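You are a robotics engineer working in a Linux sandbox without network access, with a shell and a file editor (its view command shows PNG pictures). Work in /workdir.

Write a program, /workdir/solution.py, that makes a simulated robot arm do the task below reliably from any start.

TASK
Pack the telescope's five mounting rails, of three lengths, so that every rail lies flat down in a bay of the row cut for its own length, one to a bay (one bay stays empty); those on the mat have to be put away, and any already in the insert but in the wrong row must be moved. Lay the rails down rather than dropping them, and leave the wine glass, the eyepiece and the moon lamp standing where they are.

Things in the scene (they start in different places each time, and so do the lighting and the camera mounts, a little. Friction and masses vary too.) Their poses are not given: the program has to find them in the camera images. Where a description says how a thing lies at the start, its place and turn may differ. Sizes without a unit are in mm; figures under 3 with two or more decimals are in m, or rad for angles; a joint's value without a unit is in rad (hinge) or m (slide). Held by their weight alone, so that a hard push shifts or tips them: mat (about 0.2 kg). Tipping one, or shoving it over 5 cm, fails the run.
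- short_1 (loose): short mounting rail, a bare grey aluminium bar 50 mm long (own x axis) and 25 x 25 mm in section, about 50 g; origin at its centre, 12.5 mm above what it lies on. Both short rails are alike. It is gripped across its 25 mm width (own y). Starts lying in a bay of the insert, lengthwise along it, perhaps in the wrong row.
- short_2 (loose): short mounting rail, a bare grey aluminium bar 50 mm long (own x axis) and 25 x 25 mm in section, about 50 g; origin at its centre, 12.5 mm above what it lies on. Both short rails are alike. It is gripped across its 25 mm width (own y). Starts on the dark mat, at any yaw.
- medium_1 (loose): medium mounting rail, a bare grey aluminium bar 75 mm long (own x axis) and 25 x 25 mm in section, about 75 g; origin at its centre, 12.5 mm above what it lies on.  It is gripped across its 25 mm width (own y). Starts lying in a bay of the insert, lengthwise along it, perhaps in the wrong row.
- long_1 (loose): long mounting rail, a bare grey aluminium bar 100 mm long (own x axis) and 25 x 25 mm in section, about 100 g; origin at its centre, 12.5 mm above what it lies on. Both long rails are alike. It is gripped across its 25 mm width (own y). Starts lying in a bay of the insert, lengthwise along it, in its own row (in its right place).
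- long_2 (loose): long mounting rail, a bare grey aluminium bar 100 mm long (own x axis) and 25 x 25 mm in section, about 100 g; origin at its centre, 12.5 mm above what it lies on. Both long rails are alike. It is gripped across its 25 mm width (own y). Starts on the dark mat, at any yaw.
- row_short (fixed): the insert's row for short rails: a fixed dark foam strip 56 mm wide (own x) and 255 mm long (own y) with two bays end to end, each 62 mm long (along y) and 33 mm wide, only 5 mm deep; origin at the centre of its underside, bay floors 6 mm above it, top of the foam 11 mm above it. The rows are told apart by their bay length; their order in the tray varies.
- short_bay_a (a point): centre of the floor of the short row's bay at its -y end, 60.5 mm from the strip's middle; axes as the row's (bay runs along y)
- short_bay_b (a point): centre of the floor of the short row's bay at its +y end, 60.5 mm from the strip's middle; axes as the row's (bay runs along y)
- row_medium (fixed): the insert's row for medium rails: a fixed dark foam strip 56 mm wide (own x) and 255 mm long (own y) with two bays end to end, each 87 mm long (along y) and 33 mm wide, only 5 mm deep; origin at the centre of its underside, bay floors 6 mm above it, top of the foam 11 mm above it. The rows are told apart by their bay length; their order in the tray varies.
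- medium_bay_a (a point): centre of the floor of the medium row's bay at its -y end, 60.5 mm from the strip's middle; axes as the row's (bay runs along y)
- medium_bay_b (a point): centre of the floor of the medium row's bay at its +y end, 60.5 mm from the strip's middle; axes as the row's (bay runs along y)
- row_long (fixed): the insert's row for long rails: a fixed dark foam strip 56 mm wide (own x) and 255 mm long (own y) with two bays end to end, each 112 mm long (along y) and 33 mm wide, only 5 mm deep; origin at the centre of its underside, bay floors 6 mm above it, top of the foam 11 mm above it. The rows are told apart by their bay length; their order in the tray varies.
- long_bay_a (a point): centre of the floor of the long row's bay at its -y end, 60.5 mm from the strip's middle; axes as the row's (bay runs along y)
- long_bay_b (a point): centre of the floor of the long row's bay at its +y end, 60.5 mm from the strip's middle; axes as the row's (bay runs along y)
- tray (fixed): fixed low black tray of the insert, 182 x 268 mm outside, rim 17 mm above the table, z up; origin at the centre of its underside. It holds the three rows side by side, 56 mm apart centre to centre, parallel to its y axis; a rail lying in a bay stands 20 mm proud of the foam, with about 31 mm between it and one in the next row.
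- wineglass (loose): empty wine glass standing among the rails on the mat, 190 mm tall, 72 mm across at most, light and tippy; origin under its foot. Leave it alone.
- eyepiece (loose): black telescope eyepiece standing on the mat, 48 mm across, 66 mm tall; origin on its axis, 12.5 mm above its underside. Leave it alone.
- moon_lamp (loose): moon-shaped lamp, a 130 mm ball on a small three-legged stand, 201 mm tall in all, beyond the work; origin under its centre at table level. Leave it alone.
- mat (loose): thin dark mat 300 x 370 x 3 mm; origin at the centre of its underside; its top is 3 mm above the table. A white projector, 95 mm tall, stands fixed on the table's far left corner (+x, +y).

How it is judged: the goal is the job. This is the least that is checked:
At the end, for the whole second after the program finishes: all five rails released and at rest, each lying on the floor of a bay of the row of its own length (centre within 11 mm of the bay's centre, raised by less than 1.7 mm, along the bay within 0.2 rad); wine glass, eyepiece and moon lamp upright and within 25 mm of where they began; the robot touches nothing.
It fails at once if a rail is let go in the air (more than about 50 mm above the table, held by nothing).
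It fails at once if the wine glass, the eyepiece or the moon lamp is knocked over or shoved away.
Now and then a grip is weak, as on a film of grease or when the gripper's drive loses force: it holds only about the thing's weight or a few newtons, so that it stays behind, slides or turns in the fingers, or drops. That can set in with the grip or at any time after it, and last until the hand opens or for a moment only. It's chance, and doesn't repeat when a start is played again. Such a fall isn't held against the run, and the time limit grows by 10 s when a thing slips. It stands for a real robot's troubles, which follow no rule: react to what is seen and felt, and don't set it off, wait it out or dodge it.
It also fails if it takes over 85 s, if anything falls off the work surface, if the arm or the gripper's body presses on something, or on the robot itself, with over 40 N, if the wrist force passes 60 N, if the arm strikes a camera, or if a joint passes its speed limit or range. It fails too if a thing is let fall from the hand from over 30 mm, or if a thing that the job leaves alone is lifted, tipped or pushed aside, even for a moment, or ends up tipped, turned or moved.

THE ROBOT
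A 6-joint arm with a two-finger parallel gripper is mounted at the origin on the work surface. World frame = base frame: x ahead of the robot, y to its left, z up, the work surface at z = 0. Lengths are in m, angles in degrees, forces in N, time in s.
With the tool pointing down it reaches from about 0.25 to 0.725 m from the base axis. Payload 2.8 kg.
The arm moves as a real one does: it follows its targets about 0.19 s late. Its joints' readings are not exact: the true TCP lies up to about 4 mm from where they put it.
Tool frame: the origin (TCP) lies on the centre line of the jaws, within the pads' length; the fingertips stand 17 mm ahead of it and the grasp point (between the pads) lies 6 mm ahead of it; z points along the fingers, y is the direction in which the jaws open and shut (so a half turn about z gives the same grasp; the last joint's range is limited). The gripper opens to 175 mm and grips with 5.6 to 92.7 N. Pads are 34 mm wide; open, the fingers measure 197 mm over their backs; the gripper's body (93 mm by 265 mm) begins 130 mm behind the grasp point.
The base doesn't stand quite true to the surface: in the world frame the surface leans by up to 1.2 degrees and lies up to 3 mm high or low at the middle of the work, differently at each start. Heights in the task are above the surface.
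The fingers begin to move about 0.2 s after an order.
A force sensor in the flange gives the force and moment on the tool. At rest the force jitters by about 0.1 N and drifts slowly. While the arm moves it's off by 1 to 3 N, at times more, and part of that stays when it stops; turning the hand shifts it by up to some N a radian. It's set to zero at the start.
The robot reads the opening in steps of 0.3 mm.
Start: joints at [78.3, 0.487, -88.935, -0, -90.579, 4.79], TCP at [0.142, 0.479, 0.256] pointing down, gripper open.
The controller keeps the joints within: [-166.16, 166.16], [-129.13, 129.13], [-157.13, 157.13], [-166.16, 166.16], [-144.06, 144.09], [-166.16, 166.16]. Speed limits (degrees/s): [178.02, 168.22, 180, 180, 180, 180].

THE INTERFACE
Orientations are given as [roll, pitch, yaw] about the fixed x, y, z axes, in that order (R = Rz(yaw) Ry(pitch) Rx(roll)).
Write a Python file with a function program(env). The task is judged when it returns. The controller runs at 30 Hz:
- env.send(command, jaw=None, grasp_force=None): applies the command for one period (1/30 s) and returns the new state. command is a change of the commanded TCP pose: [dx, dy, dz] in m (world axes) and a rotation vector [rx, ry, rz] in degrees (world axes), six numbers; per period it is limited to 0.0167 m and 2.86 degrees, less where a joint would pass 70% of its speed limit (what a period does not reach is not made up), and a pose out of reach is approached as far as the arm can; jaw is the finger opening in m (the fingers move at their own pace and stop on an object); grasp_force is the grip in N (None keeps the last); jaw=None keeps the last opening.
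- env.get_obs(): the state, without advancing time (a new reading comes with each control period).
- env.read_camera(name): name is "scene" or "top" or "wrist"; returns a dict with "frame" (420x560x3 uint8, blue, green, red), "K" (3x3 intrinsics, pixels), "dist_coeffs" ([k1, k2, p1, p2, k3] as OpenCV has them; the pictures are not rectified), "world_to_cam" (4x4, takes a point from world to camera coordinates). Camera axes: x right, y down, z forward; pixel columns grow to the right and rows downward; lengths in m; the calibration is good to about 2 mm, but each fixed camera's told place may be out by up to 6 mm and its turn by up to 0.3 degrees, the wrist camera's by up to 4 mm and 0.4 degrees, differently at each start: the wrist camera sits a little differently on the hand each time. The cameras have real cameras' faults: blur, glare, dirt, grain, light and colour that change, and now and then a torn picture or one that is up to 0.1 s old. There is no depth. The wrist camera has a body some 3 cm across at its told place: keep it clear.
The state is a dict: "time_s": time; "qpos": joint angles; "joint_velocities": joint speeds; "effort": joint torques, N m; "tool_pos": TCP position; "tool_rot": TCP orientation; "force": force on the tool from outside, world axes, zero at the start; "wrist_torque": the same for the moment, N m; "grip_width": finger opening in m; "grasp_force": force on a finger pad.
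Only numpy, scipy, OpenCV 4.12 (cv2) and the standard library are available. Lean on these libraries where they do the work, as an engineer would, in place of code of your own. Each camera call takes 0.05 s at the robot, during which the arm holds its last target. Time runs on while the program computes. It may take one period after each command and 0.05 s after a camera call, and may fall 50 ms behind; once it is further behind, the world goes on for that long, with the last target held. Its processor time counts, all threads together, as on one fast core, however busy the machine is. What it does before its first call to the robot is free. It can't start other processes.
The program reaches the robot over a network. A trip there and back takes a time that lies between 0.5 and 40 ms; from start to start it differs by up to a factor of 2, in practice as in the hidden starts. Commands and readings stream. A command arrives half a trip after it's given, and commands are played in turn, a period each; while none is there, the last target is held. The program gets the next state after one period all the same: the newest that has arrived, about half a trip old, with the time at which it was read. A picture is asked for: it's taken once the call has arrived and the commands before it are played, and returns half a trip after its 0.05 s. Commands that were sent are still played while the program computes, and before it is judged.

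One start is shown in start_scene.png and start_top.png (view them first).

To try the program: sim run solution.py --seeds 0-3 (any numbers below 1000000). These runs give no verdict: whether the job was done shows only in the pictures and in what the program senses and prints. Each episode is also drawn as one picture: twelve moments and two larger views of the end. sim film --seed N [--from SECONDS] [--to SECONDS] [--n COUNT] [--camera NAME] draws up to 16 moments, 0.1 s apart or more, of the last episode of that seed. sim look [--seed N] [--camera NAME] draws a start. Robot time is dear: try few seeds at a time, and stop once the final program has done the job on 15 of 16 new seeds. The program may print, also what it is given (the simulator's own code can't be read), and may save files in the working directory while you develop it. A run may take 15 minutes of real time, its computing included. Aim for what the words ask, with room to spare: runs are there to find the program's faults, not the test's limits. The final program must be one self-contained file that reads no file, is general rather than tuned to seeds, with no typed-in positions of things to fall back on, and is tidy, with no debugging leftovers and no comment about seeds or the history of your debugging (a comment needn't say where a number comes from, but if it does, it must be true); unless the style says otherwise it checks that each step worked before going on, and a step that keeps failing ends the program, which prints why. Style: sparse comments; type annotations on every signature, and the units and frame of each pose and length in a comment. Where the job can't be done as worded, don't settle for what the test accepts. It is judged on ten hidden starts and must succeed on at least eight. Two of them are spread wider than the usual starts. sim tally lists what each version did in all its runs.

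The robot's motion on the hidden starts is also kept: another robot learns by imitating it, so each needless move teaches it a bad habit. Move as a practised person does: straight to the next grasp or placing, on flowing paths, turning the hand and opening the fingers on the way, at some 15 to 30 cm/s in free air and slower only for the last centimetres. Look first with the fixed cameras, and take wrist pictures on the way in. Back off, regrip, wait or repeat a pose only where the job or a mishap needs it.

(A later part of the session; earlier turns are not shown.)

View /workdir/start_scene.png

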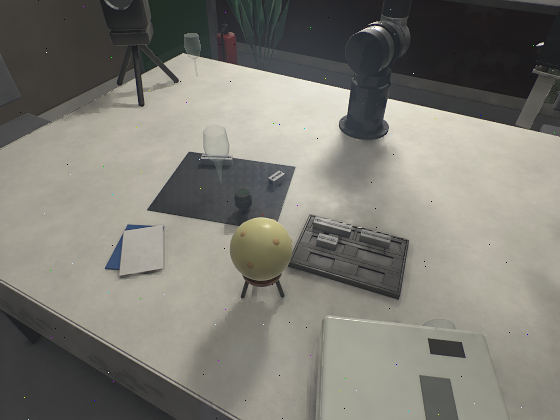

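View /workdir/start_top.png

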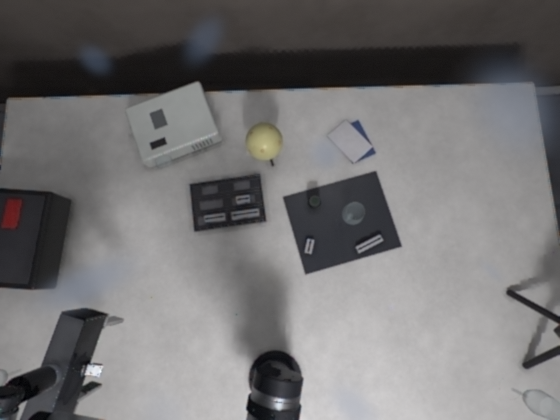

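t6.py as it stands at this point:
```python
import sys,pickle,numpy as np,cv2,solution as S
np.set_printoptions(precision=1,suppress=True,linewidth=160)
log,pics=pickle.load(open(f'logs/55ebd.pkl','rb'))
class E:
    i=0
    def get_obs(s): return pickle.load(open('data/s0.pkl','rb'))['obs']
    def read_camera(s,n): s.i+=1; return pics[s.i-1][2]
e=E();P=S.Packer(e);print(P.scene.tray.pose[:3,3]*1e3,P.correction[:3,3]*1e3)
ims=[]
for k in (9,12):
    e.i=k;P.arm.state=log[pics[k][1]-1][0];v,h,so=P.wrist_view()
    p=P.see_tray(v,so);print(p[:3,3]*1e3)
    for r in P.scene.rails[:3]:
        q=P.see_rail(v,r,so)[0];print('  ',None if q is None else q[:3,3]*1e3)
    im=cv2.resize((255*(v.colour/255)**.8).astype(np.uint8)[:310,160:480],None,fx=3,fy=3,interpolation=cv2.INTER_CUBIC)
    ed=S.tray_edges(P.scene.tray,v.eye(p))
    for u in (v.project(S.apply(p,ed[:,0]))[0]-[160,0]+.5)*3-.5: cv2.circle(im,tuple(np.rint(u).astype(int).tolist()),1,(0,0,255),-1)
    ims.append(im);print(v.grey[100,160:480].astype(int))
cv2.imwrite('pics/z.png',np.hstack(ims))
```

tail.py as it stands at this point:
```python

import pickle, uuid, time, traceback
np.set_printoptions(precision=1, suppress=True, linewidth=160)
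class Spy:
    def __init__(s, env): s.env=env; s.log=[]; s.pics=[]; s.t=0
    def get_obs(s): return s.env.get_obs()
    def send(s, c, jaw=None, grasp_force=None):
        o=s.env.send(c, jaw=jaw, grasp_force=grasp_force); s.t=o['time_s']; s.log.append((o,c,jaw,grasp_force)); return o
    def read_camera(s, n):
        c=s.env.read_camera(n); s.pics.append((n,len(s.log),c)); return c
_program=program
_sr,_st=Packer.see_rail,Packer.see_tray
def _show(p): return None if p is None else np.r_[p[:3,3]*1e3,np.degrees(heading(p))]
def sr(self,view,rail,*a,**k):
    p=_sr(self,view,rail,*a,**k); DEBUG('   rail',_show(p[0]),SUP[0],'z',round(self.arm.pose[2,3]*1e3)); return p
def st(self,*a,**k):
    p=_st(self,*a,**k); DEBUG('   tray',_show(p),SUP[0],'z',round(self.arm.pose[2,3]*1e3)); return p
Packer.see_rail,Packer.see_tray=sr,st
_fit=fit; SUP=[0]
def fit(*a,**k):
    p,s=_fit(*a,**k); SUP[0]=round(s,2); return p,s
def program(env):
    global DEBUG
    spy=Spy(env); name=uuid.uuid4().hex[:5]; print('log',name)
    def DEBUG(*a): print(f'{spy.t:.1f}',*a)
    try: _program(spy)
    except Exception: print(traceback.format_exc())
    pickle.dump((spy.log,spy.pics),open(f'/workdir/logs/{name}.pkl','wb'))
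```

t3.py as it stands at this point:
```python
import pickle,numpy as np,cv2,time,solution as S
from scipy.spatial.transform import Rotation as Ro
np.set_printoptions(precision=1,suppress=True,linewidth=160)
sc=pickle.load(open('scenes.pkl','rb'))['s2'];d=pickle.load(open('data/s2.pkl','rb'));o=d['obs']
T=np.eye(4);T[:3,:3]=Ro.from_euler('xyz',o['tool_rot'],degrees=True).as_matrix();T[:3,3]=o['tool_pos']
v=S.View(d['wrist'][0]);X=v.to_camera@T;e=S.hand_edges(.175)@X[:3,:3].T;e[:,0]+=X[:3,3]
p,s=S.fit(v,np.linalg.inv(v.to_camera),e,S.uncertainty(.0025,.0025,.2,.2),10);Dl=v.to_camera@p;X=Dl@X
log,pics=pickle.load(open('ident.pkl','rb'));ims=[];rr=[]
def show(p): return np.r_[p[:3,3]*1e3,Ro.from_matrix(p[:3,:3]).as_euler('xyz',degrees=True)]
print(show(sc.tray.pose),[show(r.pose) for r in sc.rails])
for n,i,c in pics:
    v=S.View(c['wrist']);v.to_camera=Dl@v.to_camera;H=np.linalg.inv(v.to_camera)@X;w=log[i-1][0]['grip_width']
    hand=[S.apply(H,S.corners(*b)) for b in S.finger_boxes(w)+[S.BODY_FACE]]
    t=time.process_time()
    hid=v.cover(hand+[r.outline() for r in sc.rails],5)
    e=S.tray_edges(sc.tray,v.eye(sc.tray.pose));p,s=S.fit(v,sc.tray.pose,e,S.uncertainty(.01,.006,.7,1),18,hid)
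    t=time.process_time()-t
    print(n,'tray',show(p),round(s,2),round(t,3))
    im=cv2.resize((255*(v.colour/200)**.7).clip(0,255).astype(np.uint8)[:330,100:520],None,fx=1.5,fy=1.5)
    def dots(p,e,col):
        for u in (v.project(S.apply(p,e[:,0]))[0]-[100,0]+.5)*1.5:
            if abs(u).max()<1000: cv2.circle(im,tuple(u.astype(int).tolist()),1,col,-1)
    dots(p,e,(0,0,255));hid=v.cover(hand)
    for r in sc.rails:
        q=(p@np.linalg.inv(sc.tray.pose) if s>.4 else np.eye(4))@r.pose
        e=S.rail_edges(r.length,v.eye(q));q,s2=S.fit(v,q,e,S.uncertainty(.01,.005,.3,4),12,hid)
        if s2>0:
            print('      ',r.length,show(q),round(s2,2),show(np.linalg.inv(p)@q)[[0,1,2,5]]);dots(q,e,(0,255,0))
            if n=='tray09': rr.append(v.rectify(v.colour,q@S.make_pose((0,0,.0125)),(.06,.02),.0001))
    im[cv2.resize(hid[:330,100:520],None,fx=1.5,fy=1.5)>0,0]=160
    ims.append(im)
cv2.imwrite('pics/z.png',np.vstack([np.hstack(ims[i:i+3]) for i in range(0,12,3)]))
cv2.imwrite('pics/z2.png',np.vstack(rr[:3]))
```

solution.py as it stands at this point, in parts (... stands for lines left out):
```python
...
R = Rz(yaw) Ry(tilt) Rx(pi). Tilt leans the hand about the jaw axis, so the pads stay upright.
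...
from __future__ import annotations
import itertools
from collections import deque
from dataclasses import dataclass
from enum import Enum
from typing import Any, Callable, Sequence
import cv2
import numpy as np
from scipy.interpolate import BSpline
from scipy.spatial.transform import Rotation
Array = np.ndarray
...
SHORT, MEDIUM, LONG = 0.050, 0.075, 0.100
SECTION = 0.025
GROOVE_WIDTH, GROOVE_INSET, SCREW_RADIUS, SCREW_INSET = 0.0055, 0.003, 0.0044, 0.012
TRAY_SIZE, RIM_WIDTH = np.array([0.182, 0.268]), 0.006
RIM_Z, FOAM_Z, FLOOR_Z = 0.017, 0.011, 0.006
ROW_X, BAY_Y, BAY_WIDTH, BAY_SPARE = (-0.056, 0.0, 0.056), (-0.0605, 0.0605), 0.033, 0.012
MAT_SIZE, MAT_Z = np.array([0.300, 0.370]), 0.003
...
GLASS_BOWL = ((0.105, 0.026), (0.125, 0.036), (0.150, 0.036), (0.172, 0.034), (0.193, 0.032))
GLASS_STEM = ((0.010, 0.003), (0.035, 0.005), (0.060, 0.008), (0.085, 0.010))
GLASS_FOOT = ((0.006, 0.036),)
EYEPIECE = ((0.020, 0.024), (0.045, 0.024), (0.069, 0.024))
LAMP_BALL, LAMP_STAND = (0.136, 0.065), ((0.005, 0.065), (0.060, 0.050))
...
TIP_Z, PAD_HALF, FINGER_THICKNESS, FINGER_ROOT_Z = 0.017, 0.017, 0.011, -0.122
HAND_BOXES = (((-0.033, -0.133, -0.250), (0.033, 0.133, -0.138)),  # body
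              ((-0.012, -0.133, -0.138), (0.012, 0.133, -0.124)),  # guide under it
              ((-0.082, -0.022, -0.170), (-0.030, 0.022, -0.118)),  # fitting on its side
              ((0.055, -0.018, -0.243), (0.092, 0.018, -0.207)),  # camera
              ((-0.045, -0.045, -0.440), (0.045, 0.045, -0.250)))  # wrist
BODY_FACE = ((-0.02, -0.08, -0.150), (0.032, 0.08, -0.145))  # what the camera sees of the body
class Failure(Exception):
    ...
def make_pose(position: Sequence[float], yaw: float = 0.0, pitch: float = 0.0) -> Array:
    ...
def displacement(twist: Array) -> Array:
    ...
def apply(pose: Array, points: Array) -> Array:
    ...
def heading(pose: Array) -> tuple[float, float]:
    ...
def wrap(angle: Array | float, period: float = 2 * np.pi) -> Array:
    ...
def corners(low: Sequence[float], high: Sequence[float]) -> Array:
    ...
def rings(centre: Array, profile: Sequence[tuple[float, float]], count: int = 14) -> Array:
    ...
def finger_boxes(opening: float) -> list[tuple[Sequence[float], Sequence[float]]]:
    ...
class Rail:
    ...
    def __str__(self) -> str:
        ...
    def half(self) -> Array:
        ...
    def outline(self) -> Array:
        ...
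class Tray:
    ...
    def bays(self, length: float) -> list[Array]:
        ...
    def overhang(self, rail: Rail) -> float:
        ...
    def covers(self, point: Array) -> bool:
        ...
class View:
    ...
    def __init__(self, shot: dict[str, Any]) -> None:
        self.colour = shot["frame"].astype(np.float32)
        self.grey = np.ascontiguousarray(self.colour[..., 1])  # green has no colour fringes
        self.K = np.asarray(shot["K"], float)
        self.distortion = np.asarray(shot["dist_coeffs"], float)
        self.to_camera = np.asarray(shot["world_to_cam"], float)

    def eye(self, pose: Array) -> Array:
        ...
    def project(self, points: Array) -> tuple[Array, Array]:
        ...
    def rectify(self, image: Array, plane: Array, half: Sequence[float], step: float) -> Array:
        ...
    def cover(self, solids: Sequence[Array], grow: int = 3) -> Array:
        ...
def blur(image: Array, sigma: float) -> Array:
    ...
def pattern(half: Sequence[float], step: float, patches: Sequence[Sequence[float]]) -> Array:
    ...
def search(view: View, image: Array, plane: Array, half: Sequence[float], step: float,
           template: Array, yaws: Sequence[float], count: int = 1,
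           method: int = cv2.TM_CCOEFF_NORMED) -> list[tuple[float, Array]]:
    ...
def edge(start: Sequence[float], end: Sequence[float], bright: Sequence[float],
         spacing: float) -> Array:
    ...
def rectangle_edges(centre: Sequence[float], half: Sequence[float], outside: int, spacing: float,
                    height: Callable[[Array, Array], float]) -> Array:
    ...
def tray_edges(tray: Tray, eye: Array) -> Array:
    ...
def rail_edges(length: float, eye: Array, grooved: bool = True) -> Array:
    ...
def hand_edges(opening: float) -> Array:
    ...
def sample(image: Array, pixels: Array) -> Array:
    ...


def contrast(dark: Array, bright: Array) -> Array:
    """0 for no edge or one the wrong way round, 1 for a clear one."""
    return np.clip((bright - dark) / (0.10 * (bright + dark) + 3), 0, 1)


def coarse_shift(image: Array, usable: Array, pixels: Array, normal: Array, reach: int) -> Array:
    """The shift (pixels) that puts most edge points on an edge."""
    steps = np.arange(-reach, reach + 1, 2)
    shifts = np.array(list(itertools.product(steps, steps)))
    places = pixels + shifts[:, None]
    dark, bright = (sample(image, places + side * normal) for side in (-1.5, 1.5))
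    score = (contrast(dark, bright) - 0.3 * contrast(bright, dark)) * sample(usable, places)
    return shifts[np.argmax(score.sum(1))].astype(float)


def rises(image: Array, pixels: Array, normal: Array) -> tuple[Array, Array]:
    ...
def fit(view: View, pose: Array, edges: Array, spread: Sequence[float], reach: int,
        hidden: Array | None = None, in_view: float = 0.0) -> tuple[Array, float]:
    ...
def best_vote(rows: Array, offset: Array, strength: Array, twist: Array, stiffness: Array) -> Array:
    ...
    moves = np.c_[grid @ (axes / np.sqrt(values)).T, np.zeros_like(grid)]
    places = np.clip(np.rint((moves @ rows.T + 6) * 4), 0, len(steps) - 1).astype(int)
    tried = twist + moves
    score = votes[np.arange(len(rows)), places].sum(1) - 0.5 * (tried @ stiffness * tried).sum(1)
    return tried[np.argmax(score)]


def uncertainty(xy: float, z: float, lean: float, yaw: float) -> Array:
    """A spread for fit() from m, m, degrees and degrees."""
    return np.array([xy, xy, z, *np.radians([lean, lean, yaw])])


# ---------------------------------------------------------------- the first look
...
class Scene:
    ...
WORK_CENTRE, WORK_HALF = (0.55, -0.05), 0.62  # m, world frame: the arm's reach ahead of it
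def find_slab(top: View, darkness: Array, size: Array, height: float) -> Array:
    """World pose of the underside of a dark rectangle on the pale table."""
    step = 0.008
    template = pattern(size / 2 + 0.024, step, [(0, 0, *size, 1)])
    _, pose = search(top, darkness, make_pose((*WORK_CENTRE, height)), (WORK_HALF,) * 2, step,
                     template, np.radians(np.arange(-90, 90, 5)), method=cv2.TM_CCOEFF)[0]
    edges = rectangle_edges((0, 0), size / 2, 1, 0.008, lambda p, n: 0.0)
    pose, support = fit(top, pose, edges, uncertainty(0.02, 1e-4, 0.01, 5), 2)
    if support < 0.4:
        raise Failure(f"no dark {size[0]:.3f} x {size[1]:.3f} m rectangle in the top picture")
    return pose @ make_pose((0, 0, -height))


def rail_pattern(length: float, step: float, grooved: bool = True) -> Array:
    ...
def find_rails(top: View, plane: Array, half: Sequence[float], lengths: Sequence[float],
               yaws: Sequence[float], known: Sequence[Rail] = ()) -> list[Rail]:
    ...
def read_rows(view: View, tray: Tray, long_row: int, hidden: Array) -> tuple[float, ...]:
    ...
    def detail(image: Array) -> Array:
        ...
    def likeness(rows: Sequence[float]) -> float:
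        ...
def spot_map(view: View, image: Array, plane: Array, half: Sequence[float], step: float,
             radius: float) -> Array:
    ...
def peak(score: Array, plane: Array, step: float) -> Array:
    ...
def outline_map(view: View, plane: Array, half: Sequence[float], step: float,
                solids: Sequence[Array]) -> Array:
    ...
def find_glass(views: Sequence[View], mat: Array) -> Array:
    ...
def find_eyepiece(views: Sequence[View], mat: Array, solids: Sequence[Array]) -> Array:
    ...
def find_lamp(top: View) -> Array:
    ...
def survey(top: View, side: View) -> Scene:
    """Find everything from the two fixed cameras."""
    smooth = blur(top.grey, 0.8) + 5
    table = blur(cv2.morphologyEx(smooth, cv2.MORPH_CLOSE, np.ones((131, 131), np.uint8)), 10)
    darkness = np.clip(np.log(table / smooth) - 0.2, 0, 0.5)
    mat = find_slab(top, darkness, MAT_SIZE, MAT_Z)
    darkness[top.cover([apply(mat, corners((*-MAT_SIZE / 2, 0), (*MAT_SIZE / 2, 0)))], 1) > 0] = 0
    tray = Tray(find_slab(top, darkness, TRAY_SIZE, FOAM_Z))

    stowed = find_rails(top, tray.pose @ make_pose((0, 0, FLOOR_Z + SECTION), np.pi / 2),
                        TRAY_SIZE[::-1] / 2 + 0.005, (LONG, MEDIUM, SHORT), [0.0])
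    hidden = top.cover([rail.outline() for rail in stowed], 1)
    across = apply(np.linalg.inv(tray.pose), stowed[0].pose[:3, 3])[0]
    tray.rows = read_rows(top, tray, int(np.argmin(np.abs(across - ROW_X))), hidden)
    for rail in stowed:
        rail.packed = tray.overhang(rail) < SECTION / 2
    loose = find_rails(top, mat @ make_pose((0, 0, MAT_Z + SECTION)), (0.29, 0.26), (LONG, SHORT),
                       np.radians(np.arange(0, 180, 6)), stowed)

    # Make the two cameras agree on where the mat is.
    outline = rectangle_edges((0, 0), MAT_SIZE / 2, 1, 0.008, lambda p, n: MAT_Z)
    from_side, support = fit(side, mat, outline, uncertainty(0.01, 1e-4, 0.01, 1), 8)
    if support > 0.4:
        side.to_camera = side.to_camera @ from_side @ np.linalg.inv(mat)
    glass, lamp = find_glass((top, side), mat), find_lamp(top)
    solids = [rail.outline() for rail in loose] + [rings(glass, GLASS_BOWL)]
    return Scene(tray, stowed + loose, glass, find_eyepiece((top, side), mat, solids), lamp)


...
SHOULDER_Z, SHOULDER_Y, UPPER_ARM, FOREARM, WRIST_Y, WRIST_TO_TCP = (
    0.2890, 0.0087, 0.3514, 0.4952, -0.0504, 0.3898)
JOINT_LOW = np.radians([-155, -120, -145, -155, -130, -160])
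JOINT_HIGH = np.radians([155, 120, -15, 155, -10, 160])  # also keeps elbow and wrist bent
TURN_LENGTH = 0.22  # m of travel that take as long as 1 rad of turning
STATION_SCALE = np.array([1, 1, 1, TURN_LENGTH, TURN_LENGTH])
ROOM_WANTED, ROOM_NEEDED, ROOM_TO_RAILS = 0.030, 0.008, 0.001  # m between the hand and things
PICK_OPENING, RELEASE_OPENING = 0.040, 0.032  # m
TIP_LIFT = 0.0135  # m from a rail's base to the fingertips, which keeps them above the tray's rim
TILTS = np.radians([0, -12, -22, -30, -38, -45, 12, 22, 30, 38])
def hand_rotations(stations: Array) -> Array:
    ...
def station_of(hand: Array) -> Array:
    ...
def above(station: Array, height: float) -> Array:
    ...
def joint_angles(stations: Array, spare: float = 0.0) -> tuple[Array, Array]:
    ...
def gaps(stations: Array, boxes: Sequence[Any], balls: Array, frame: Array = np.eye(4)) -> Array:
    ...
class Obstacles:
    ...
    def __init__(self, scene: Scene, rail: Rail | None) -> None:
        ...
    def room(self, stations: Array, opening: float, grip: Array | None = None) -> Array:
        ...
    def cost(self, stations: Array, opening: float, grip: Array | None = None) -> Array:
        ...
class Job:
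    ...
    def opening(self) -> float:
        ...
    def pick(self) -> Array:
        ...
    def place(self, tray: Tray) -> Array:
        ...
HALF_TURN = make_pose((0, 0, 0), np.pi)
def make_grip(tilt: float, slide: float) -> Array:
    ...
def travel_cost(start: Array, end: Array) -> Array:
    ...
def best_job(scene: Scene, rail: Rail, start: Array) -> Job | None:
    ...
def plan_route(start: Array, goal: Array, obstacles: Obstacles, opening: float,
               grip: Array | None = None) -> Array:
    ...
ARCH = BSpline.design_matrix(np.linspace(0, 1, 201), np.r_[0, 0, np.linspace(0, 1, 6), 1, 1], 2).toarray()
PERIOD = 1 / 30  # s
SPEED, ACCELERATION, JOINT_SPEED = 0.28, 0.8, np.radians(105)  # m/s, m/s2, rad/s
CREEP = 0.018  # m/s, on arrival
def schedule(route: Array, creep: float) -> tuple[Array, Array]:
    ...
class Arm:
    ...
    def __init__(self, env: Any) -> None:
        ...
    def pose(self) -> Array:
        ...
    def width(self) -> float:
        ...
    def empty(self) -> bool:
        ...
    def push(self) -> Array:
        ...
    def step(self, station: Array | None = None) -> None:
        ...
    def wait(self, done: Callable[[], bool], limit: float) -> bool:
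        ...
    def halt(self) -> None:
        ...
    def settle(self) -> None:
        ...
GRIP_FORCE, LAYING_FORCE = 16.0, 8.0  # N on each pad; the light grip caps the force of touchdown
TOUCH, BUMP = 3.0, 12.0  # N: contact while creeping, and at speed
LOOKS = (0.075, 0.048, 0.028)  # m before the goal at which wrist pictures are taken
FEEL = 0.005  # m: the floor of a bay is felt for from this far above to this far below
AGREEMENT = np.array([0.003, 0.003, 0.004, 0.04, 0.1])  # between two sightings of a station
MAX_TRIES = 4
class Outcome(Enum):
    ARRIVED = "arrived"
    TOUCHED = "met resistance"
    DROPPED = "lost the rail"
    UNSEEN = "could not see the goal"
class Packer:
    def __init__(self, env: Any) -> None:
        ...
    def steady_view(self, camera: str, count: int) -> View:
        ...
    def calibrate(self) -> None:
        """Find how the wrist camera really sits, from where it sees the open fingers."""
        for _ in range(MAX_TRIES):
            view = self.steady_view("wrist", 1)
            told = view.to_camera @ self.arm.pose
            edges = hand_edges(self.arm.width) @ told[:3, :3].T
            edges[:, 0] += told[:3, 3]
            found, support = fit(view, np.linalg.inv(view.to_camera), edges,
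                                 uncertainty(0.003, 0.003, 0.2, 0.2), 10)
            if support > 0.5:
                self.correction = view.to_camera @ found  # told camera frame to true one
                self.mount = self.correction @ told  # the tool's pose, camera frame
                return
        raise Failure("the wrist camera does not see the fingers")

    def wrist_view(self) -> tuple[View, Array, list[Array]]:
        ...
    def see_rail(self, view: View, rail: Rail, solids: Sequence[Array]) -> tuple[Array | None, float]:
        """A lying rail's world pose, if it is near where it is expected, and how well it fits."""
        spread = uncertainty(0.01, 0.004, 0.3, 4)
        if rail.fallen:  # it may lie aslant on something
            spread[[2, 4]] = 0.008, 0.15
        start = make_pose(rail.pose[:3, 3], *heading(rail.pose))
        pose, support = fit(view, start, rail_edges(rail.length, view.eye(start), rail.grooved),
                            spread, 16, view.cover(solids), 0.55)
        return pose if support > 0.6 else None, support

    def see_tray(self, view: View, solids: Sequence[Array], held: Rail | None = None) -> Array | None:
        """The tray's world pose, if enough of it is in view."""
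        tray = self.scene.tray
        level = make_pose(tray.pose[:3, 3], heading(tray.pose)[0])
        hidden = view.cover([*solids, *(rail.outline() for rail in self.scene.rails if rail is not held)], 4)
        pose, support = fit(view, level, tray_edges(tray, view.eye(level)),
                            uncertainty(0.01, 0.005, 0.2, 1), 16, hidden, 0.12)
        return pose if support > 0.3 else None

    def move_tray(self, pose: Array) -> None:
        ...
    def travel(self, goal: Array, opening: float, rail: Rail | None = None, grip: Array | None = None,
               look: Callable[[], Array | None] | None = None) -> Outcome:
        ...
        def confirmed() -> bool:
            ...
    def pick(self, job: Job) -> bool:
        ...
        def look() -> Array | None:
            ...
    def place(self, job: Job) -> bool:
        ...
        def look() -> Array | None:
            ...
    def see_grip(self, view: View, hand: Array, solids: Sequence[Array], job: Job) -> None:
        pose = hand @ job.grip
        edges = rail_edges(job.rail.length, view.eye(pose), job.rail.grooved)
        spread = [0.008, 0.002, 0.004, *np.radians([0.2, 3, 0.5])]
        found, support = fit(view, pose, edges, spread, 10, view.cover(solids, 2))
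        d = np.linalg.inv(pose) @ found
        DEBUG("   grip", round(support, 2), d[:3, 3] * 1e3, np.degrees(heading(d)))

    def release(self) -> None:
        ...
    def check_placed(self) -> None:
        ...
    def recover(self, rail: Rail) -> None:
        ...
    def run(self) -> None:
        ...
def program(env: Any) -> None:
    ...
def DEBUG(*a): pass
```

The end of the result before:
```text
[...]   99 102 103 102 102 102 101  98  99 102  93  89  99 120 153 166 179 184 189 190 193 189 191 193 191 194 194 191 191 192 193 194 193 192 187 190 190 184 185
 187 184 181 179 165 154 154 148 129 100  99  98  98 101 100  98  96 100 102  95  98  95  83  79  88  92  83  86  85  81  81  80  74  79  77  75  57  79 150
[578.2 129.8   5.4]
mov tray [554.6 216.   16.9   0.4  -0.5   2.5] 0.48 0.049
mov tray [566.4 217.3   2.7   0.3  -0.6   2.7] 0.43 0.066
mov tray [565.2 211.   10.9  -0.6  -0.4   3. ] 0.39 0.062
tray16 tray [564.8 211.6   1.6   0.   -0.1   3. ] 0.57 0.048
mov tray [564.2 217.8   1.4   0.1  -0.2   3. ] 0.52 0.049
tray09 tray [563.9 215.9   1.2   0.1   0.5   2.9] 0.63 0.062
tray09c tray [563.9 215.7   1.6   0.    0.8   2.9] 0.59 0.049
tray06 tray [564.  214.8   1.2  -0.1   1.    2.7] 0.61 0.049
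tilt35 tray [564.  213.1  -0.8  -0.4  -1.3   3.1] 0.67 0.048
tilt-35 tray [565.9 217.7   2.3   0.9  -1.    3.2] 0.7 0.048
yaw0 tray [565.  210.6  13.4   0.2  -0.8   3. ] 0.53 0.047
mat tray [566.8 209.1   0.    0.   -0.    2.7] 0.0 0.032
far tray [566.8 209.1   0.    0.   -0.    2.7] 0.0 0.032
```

```bash
cd /workdir; python3 - <<'E'
s=open('/workdir/solution.py').read()
a=s.index('def coarse_shift');b=s.index('def uncertainty')
s=s[:a]+'''class EdgeFit:
    """Moves a world pose until the thing's edges lie on those of a picture.

    spread is the pose's uncertainty along and about its own axes (m, rad), hidden a mask of
    pixels to ignore.
    """

    def __init__(self, view: View, pose: Array, edges: Array, spread: Sequence[float],
                 hidden: Array | None = None) -> None:
        self.view, self.start, self.edges = view, pose, edges
        self.twist, self.stiffness = np.zeros(6), np.diag(np.asarray(spread) ** -2.0)
        self.usable = np.zeros(view.grey.shape, np.float32)
        self.usable[3:-3, 3:-3] = 1 if hidden is None else 1 - hidden[3:-3, 3:-3]

    @property
    def pose(self) -> Array:
        return self.start @ displacement(self.twist)

    def measure(self, reach: int = 0) -> float:
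        """Note the image edges near each edge point, up to reach pixels off; gives the share in view."""
        pose, points = self.pose, self.edges[:, 0]
        pixels, jacobian = self.view.project(apply(pose, points))
        jacobian = jacobian @ pose[:3, :3]
        along, bright = (np.einsum("nij,nj->ni", jacobian, self.edges[:, k]) for k in (1, 2))
        normal = along[:, ::-1] * (1, -1) / (np.linalg.norm(along, axis=1, keepdims=True) + 1e-9)
        normal *= np.sign((normal * bright).sum(1, keepdims=True))
        shift = self.best_shift(pixels, normal, reach)
        seen = sample(self.usable, (pixels + shift)[None])[0] > 0.99
        offset, strength = rises(self.view.smooth, pixels + shift, normal)
        pull = np.einsum("ni,nij->nj", normal, jacobian)
        rows = np.c_[pull, np.cross(points, pull)]  # pixels along the normal per unit of twist
        target = offset + (normal @ shift + rows @ self.twist)[:, None]
        self.rows, self.target, self.strength, self.error = (
            part[seen] for part in (rows, target, strength, offset))
        return float(seen.mean())

    def best_shift(self, pixels: Array, normal: Array, reach: int) -> Array:
        steps = np.arange(-reach, reach + 1, 2, dtype=np.float32)
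        shifts = np.stack(np.meshgrid(steps, steps), -1).reshape(-1, 2)
        every = len(pixels) // 200 + 1
        places, step = np.float32(pixels[::every]) + shifts[:, None], np.float32(1.5 * normal[::every])
        dark, bright = sample(self.view.smooth, places - step), sample(self.view.smooth, places + step)
        score = (contrast(dark, bright) - 0.3 * contrast(bright, dark)) * sample(self.usable, places)
        return shifts[np.argmax(score.sum(1))]

    def settle(self, widths: Sequence[float]) -> float:
        """Least squares on image edges within these widths (pixels); gives the share that fit."""
        for width in widths:
            weight = self.strength * np.exp(-0.5 * (self.error / width) ** 2)
            self.twist = np.linalg.solve(self.rows.T * weight.sum(1) @ self.rows + self.stiffness,
                                         self.rows.T @ (weight * self.target).sum(1))
            self.error = self.target - (self.rows @ self.twist)[:, None]
        return float(((np.abs(self.error) < 1.2) & (self.strength > 0.4)).any(1).mean())

    def vote(self, height: float) -> None:
        """Jump to the place, within height m of the start, that most edges agree with.

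        Shadows and neighbouring lines make false edges. The thing's edges must run along x or y.
        """
        steps, shifts = np.arange(-12, 12.01, 0.25), np.arange(-0.011, 0.0111, 0.0004)
        votes = (self.strength[..., None] * np.exp(-((self.error[..., None] - steps) / 0.9) ** 2)).max(1)
        groups = [np.flatnonzero(np.abs(self.rows[:, :2]).argmax(1) == axis) for axis in (0, 1)]
        most, best = -np.inf, np.zeros(3)
        for z in np.linspace(-height, height, 13):
            move, total = np.array([0, 0, z - self.twist[2]]), -4 * (z / height) ** 2
            for axis, group in enumerate(groups):
                offsets = np.outer(shifts, self.rows[group, axis]) + move[2] * self.rows[group, 2]
                places = np.clip(np.rint((offsets - steps[0]) * 4), 0, len(steps) - 1).astype(int)
                score = votes[group, places].sum(1) - 50 * np.abs(shifts)
                move[axis], total = shifts[score.argmax()], total + score.max()
            if total > most:
                most, best = total, move
        self.twist[:3] += best

    def run(self, reach: int, in_view: float = 0.1, height: float = 0.0) -> tuple[Array, float]:
        """The fitted pose and the share of visible edges that fit; in_view of all must be visible."""
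        if self.measure(reach) < in_view:
            return self.start, 0.0
        self.settle((3.0, 2.0, 1.5, 1.5))
        if height:
            self.vote(height)
        if self.measure() < in_view:
            return self.start, 0.0
        support = self.settle((0.8,) * 3 if height else (1.3, 1.0, 0.8, 0.8))
        return self.pose, support


def rises(image: Array, pixels: Array, normal: Array) -> tuple[Array, Array]:
    """Offsets (pixels along the normal) and contrasts of the steepest rises near each point."""
    steps = np.arange(-11, 11.1, 0.5)
    profile = sample(image, pixels[:, None] + steps[:, None] * normal[:, None])
    rise = profile[:, 4:] - profile[:, :-4]
    before, top, after = rise[:, :-2], rise[:, 1:-1], rise[:, 2:]
    crest = (top >= before) & (top > after)
    offset = steps[3:-3] + (after - before) / (4 * np.maximum(2 * top - before - after, 1e-3))
    strength = contrast(profile[:, 1:-5], profile[:, 5:-1]) * crest
    best = np.argsort(-top * crest, axis=1)[:, :4]
    return np.take_along_axis(offset * crest, best, 1), np.take_along_axis(strength, best, 1)


'''+s[b:]
s=s.replace("        self.K = np.asarray","        self.smooth = blur(self.grey, 0.6)\n        self.K = np.asarray")
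s=s.replace("fit(top, pose, edges, uncertainty(0.02, 1e-4, 0.01, 5), 2)","EdgeFit(top, pose, edges, uncertainty(0.02, 1e-4, 0.01, 5)).run(2)")
s=s.replace("fit(side, mat, outline, uncertainty(0.01, 1e-4, 0.01, 1), 8)","EdgeFit(side, mat, outline, uncertainty(0.01, 1e-4, 0.01, 1)).run(8)")
s=s.replace('''fit(view, np.linalg.inv(view.to_camera), edges,
                                 uncertainty(0.003, 0.003, 0.2, 0.2), 10)''','''EdgeFit(view, np.linalg.inv(view.to_camera), edges,
                                     uncertainty(0.003, 0.003, 0.2, 0.2)).run(10)''')
s=s.replace('''fit(view, start, rail_edges(rail.length, view.eye(start), rail.grooved),
                            spread, 16, view.cover(solids), 0.55)''','''EdgeFit(view, start, rail_edges(rail.length, view.eye(start), rail.grooved),
                                spread, view.cover(solids)).run(16, 0.55)''')
s=s.replace('''fit(view, level, tray_edges(tray, view.eye(level)),
                            uncertainty(0.01, 0.005, 0.2, 1), 16, hidden, 0.12)''','''EdgeFit(view, level, tray_edges(tray, view.eye(level)),
                                uncertainty(0.01, 0.001, 0.03, 1), hidden).run(16, 0.12, 0.012)''')
s=s.replace("fit(view, pose, edges, spread, 10, view.cover(solids, 2))","EdgeFit(view, pose, edges, spread, view.cover(solids, 2)).run(10, 0.3)")
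s=s.replace("A spread for fit() from","A spread for EdgeFit from")
open('/workdir/solution.py','w').write(s)
t=open('tail.py').read()
t=t.replace("_fit=fit;","_fit=EdgeFit.run;").replace("SUP[0]=round(s,2); return p,s\n","SUP[0]=round(s,2); return p,s\nEdgeFit.run=fit\n")
open('tail.py','w').write(t)
t=open('t3.py').read()
t=t.replace("S.fit(v,np.linalg.inv(v.to_camera),e,S.uncertainty(.0025,.0025,.2,.2),10)","S.EdgeFit(v,np.linalg.inv(v.to_camera),e,S.uncertainty(.0025,.0025,.2,.2)).run(10)")
t=t.replace("S.fit(v,sc.tray.pose,e,S.uncertainty(.01,.006,.7,1),18,hid)","S.EdgeFit(v,sc.tray.pose,e,S.uncertainty(.01,.001,.03,1),hid).run(16,.12,.012)")
t=t.replace("S.fit(v,q,e,S.uncertainty(.01,.005,.3,4),12,hid)","S.EdgeFit(v,q,e,S.uncertainty(.01,.005,.3,4),hid).run(12,.55)")
open('t3.py','w').write(t)
E
export OMP_NUM_THREADS=1 OPENBLAS_NUM_THREADS=1;python3 t6.py | grep '\[.*\]$' ; python3 t3.py 2>/dev/null
```

```text
[586.7 130.4   0. ] [ 2.   2.7 -1.7]
[578.6 130.5   6.4]
   [616.5  53.1  20.7]
   [650.8 176.6  23.4]
   [507.5  86.4  22.2]
[578.3 129.9   4.8]
   [615.6  53.5  22.1]
   [650.4 177.1  23.6]
[566.8 209.1   0.    0.   -0.    2.7] [array([514.6, 147.5,  18.5,  -0. ,  -0. ,  92.7]), array([570.6, 149.2,  18.5,  -0. ,  -0. ,  92.7]), array([510.1, 264. ,  18.5,  -0. ,  -0. ,  92.7]), array([ 615.6, -347.5,   15.5,    0. ,   -0. ,  108.6]), array([522.5, -81.7,  15.5,  -0. ,  -0. , 161.6])]
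mov tray [565.  216.3   0.    0.   -0.    2.4] 0.44 0.01
       0.1 [511.8 166.5  19.1  -0.1   0.   93.5] 0.55 [-55.2 -47.5  19.1  91.1]
       0.075 [562.6 159.1  28.6   0.1  -0.   92.4] 0.5 [ -4.7 -57.   28.6  90. ]
       0.05 [509.1 270.4  19.4  -0.    0.   92. ] 0.5 [-53.5  56.4  19.3  89.6]
mov tray [566.7 217.3   2.3   0.   -0.    2.6] 0.4 0.009
       0.1 [509.5 172.7  32.    0.4   0.   91.8] 0.64 [-59.1 -41.9  29.7  89.3]
       0.075 [569.  153.3  16.7  -0.3  -0.1  92.5] 0.78 [ -0.5 -64.   14.4  89.9]
       0.05 [506.4 267.   33.5   0.2   0.1  93.9] 0.61 [-57.9  52.4  31.3  91.3]
mov tray [565.6 211.    7.9  -0.   -0.    3.3] 0.31 0.009
       0.1 [511.8 154.5  23.4  -0.2  -0.   92.9] 0.91 [-57.  -53.4  15.5  89.7]
       0.075 [567.1 156.2  24.6   0.1  -0.1  92.7] 0.85 [ -1.7 -54.8  16.7  89.4]
       0.05 [506.6 269.7  17.2  -0.2  -0.   92.1] 0.79 [-55.6  62.    9.3  88.8]
tray16 tray [564.4 216.7   1.4  -0.   -0.    3. ] 0.67 0.009
       0.1 [511.6 154.   19.7  -0.1  -0.   93.1] 1.0 [-56.1 -59.8  18.4  90.1]
       0.075 [567.  155.8  18.9  -0.    0.   93.1] 1.0 [ -0.6 -61.   17.5  90.1]
       0.05 [506.2 269.7  18.2  -0.1  -0.   93.1] 0.93 [-55.4  56.   16.8  90.1]
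mov tray [564.2 217.8   1.    0.   -0.    3. ] 0.54 0.008
       0.1 [512.1 154.7  24.7   0.1   0.   93.1] 0.94 [-55.3 -60.2  23.7  90.1]
       0.075 [566.8 156.5  25.    0.   -0.1  93.2] 0.93 [ -0.6 -61.4  24.   90.1]
       0.05 [505.6 271.1  15.9  -0.1  -0.   93. ] 0.89 [-55.7  56.3  14.9  90. ]
tray09 tray [563.9 216.    1.1   0.    0.    2.9] 0.6 0.008
       0.1 [511.6 153.3  18.7  -0.1  -0.1  93.1] 0.97 [-55.5 -60.   17.6  90.2]
       0.05 [506.7 268.5  19.1  -0.1  -0.   93. ] 1.0 [-54.5  55.3  18.   90.1]
tray09c tray [563.9 216.    1.1   0.    0.    2.9] 0.6 0.008
       0.075 [568.4 152.9  12.7  -0.4   0.   93.1] 0.77 [  1.3 -63.2  11.5  90.2]
       0.05 [506.7 268.5  19.   -0.1  -0.   93. ] 1.0 [-54.6  55.4  17.9  90.1]
tray06 tray [564.2 214.6   0.1   0.    0.    2.8] 0.55 0.008
       0.075 [568.8 155.4  10.9  -0.3  -0.   92.5] 0.66 [  1.7 -59.3  10.8  89.7]
       0.05 [506.8 268.3  19.1  -0.1  -0.   93.1] 1.0 [-54.6  56.6  19.   90.2]
tilt35 tray [563.7 214.4   2.   -0.   -0.    2.7] 0.57 0.008
       0.1 [510.4 151.6  18.2  -0.2  -0.1  93.1] 1.0 [-56.2 -60.2  16.2  90.4]
       0.075 [566.2 152.7  18.2  -0.3  -0.1  93. ] 1.0 [ -0.4 -61.7  16.2  90.3]
       0.05 [519.5 -80.8   6.8  -0.    0.1 160.6] 1.0 [ -58.  -292.8    4.8  157.9]
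tilt-35 tray [565.9 218.2   2.5   0.   -0.    3.1] 0.68 0.009
       0.1 [527.5 159.2  21.5  -0.1  -0.   92.4] 0.63 [-41.6 -56.9  19.   89.3]
       0.075 [568.7 157.1  18.8  -0.1  -0.   93.2] 0.8 [ -0.5 -61.2  16.3  90.1]
       0.05 [508.  270.6  19.7  -0.2   0.   92.9] 0.91 [-54.9  55.4  17.2  89.8]
yaw0 tray [565.  217.5   4.4   0.   -0.    3. ] 0.52 0.008
       0.075 [567.4 156.7  20.6  -0.1   0.   93.2] 0.98 [ -0.9 -60.9  16.2  90.2]
       0.05 [506.5 271.   19.5  -0.1  -0.   93.1] 0.96 [-55.7  56.5  15.1  90. ]
       0.05 [520.6 -75.2   5.8  -0.1  -0.  161.2] 0.94 [ -59.9 -290.     1.4  158.1]
mat tray [566.8 209.1   0.    0.   -0.    2.7] 0.0 0.005
       0.1 [ 621.1 -343.6    4.7   -0.4    0.1  109.6] 0.97 [  28.1 -554.6    4.7  106.9]
far tray [566.8 209.1   0.    0.   -0.    2.7] 0.0 0.005
       0.1 [ 619.3 -341.6   12.4   -0.1   -0.   109.5] 1.0 [  26.4 -552.5   12.4  106.8]
```

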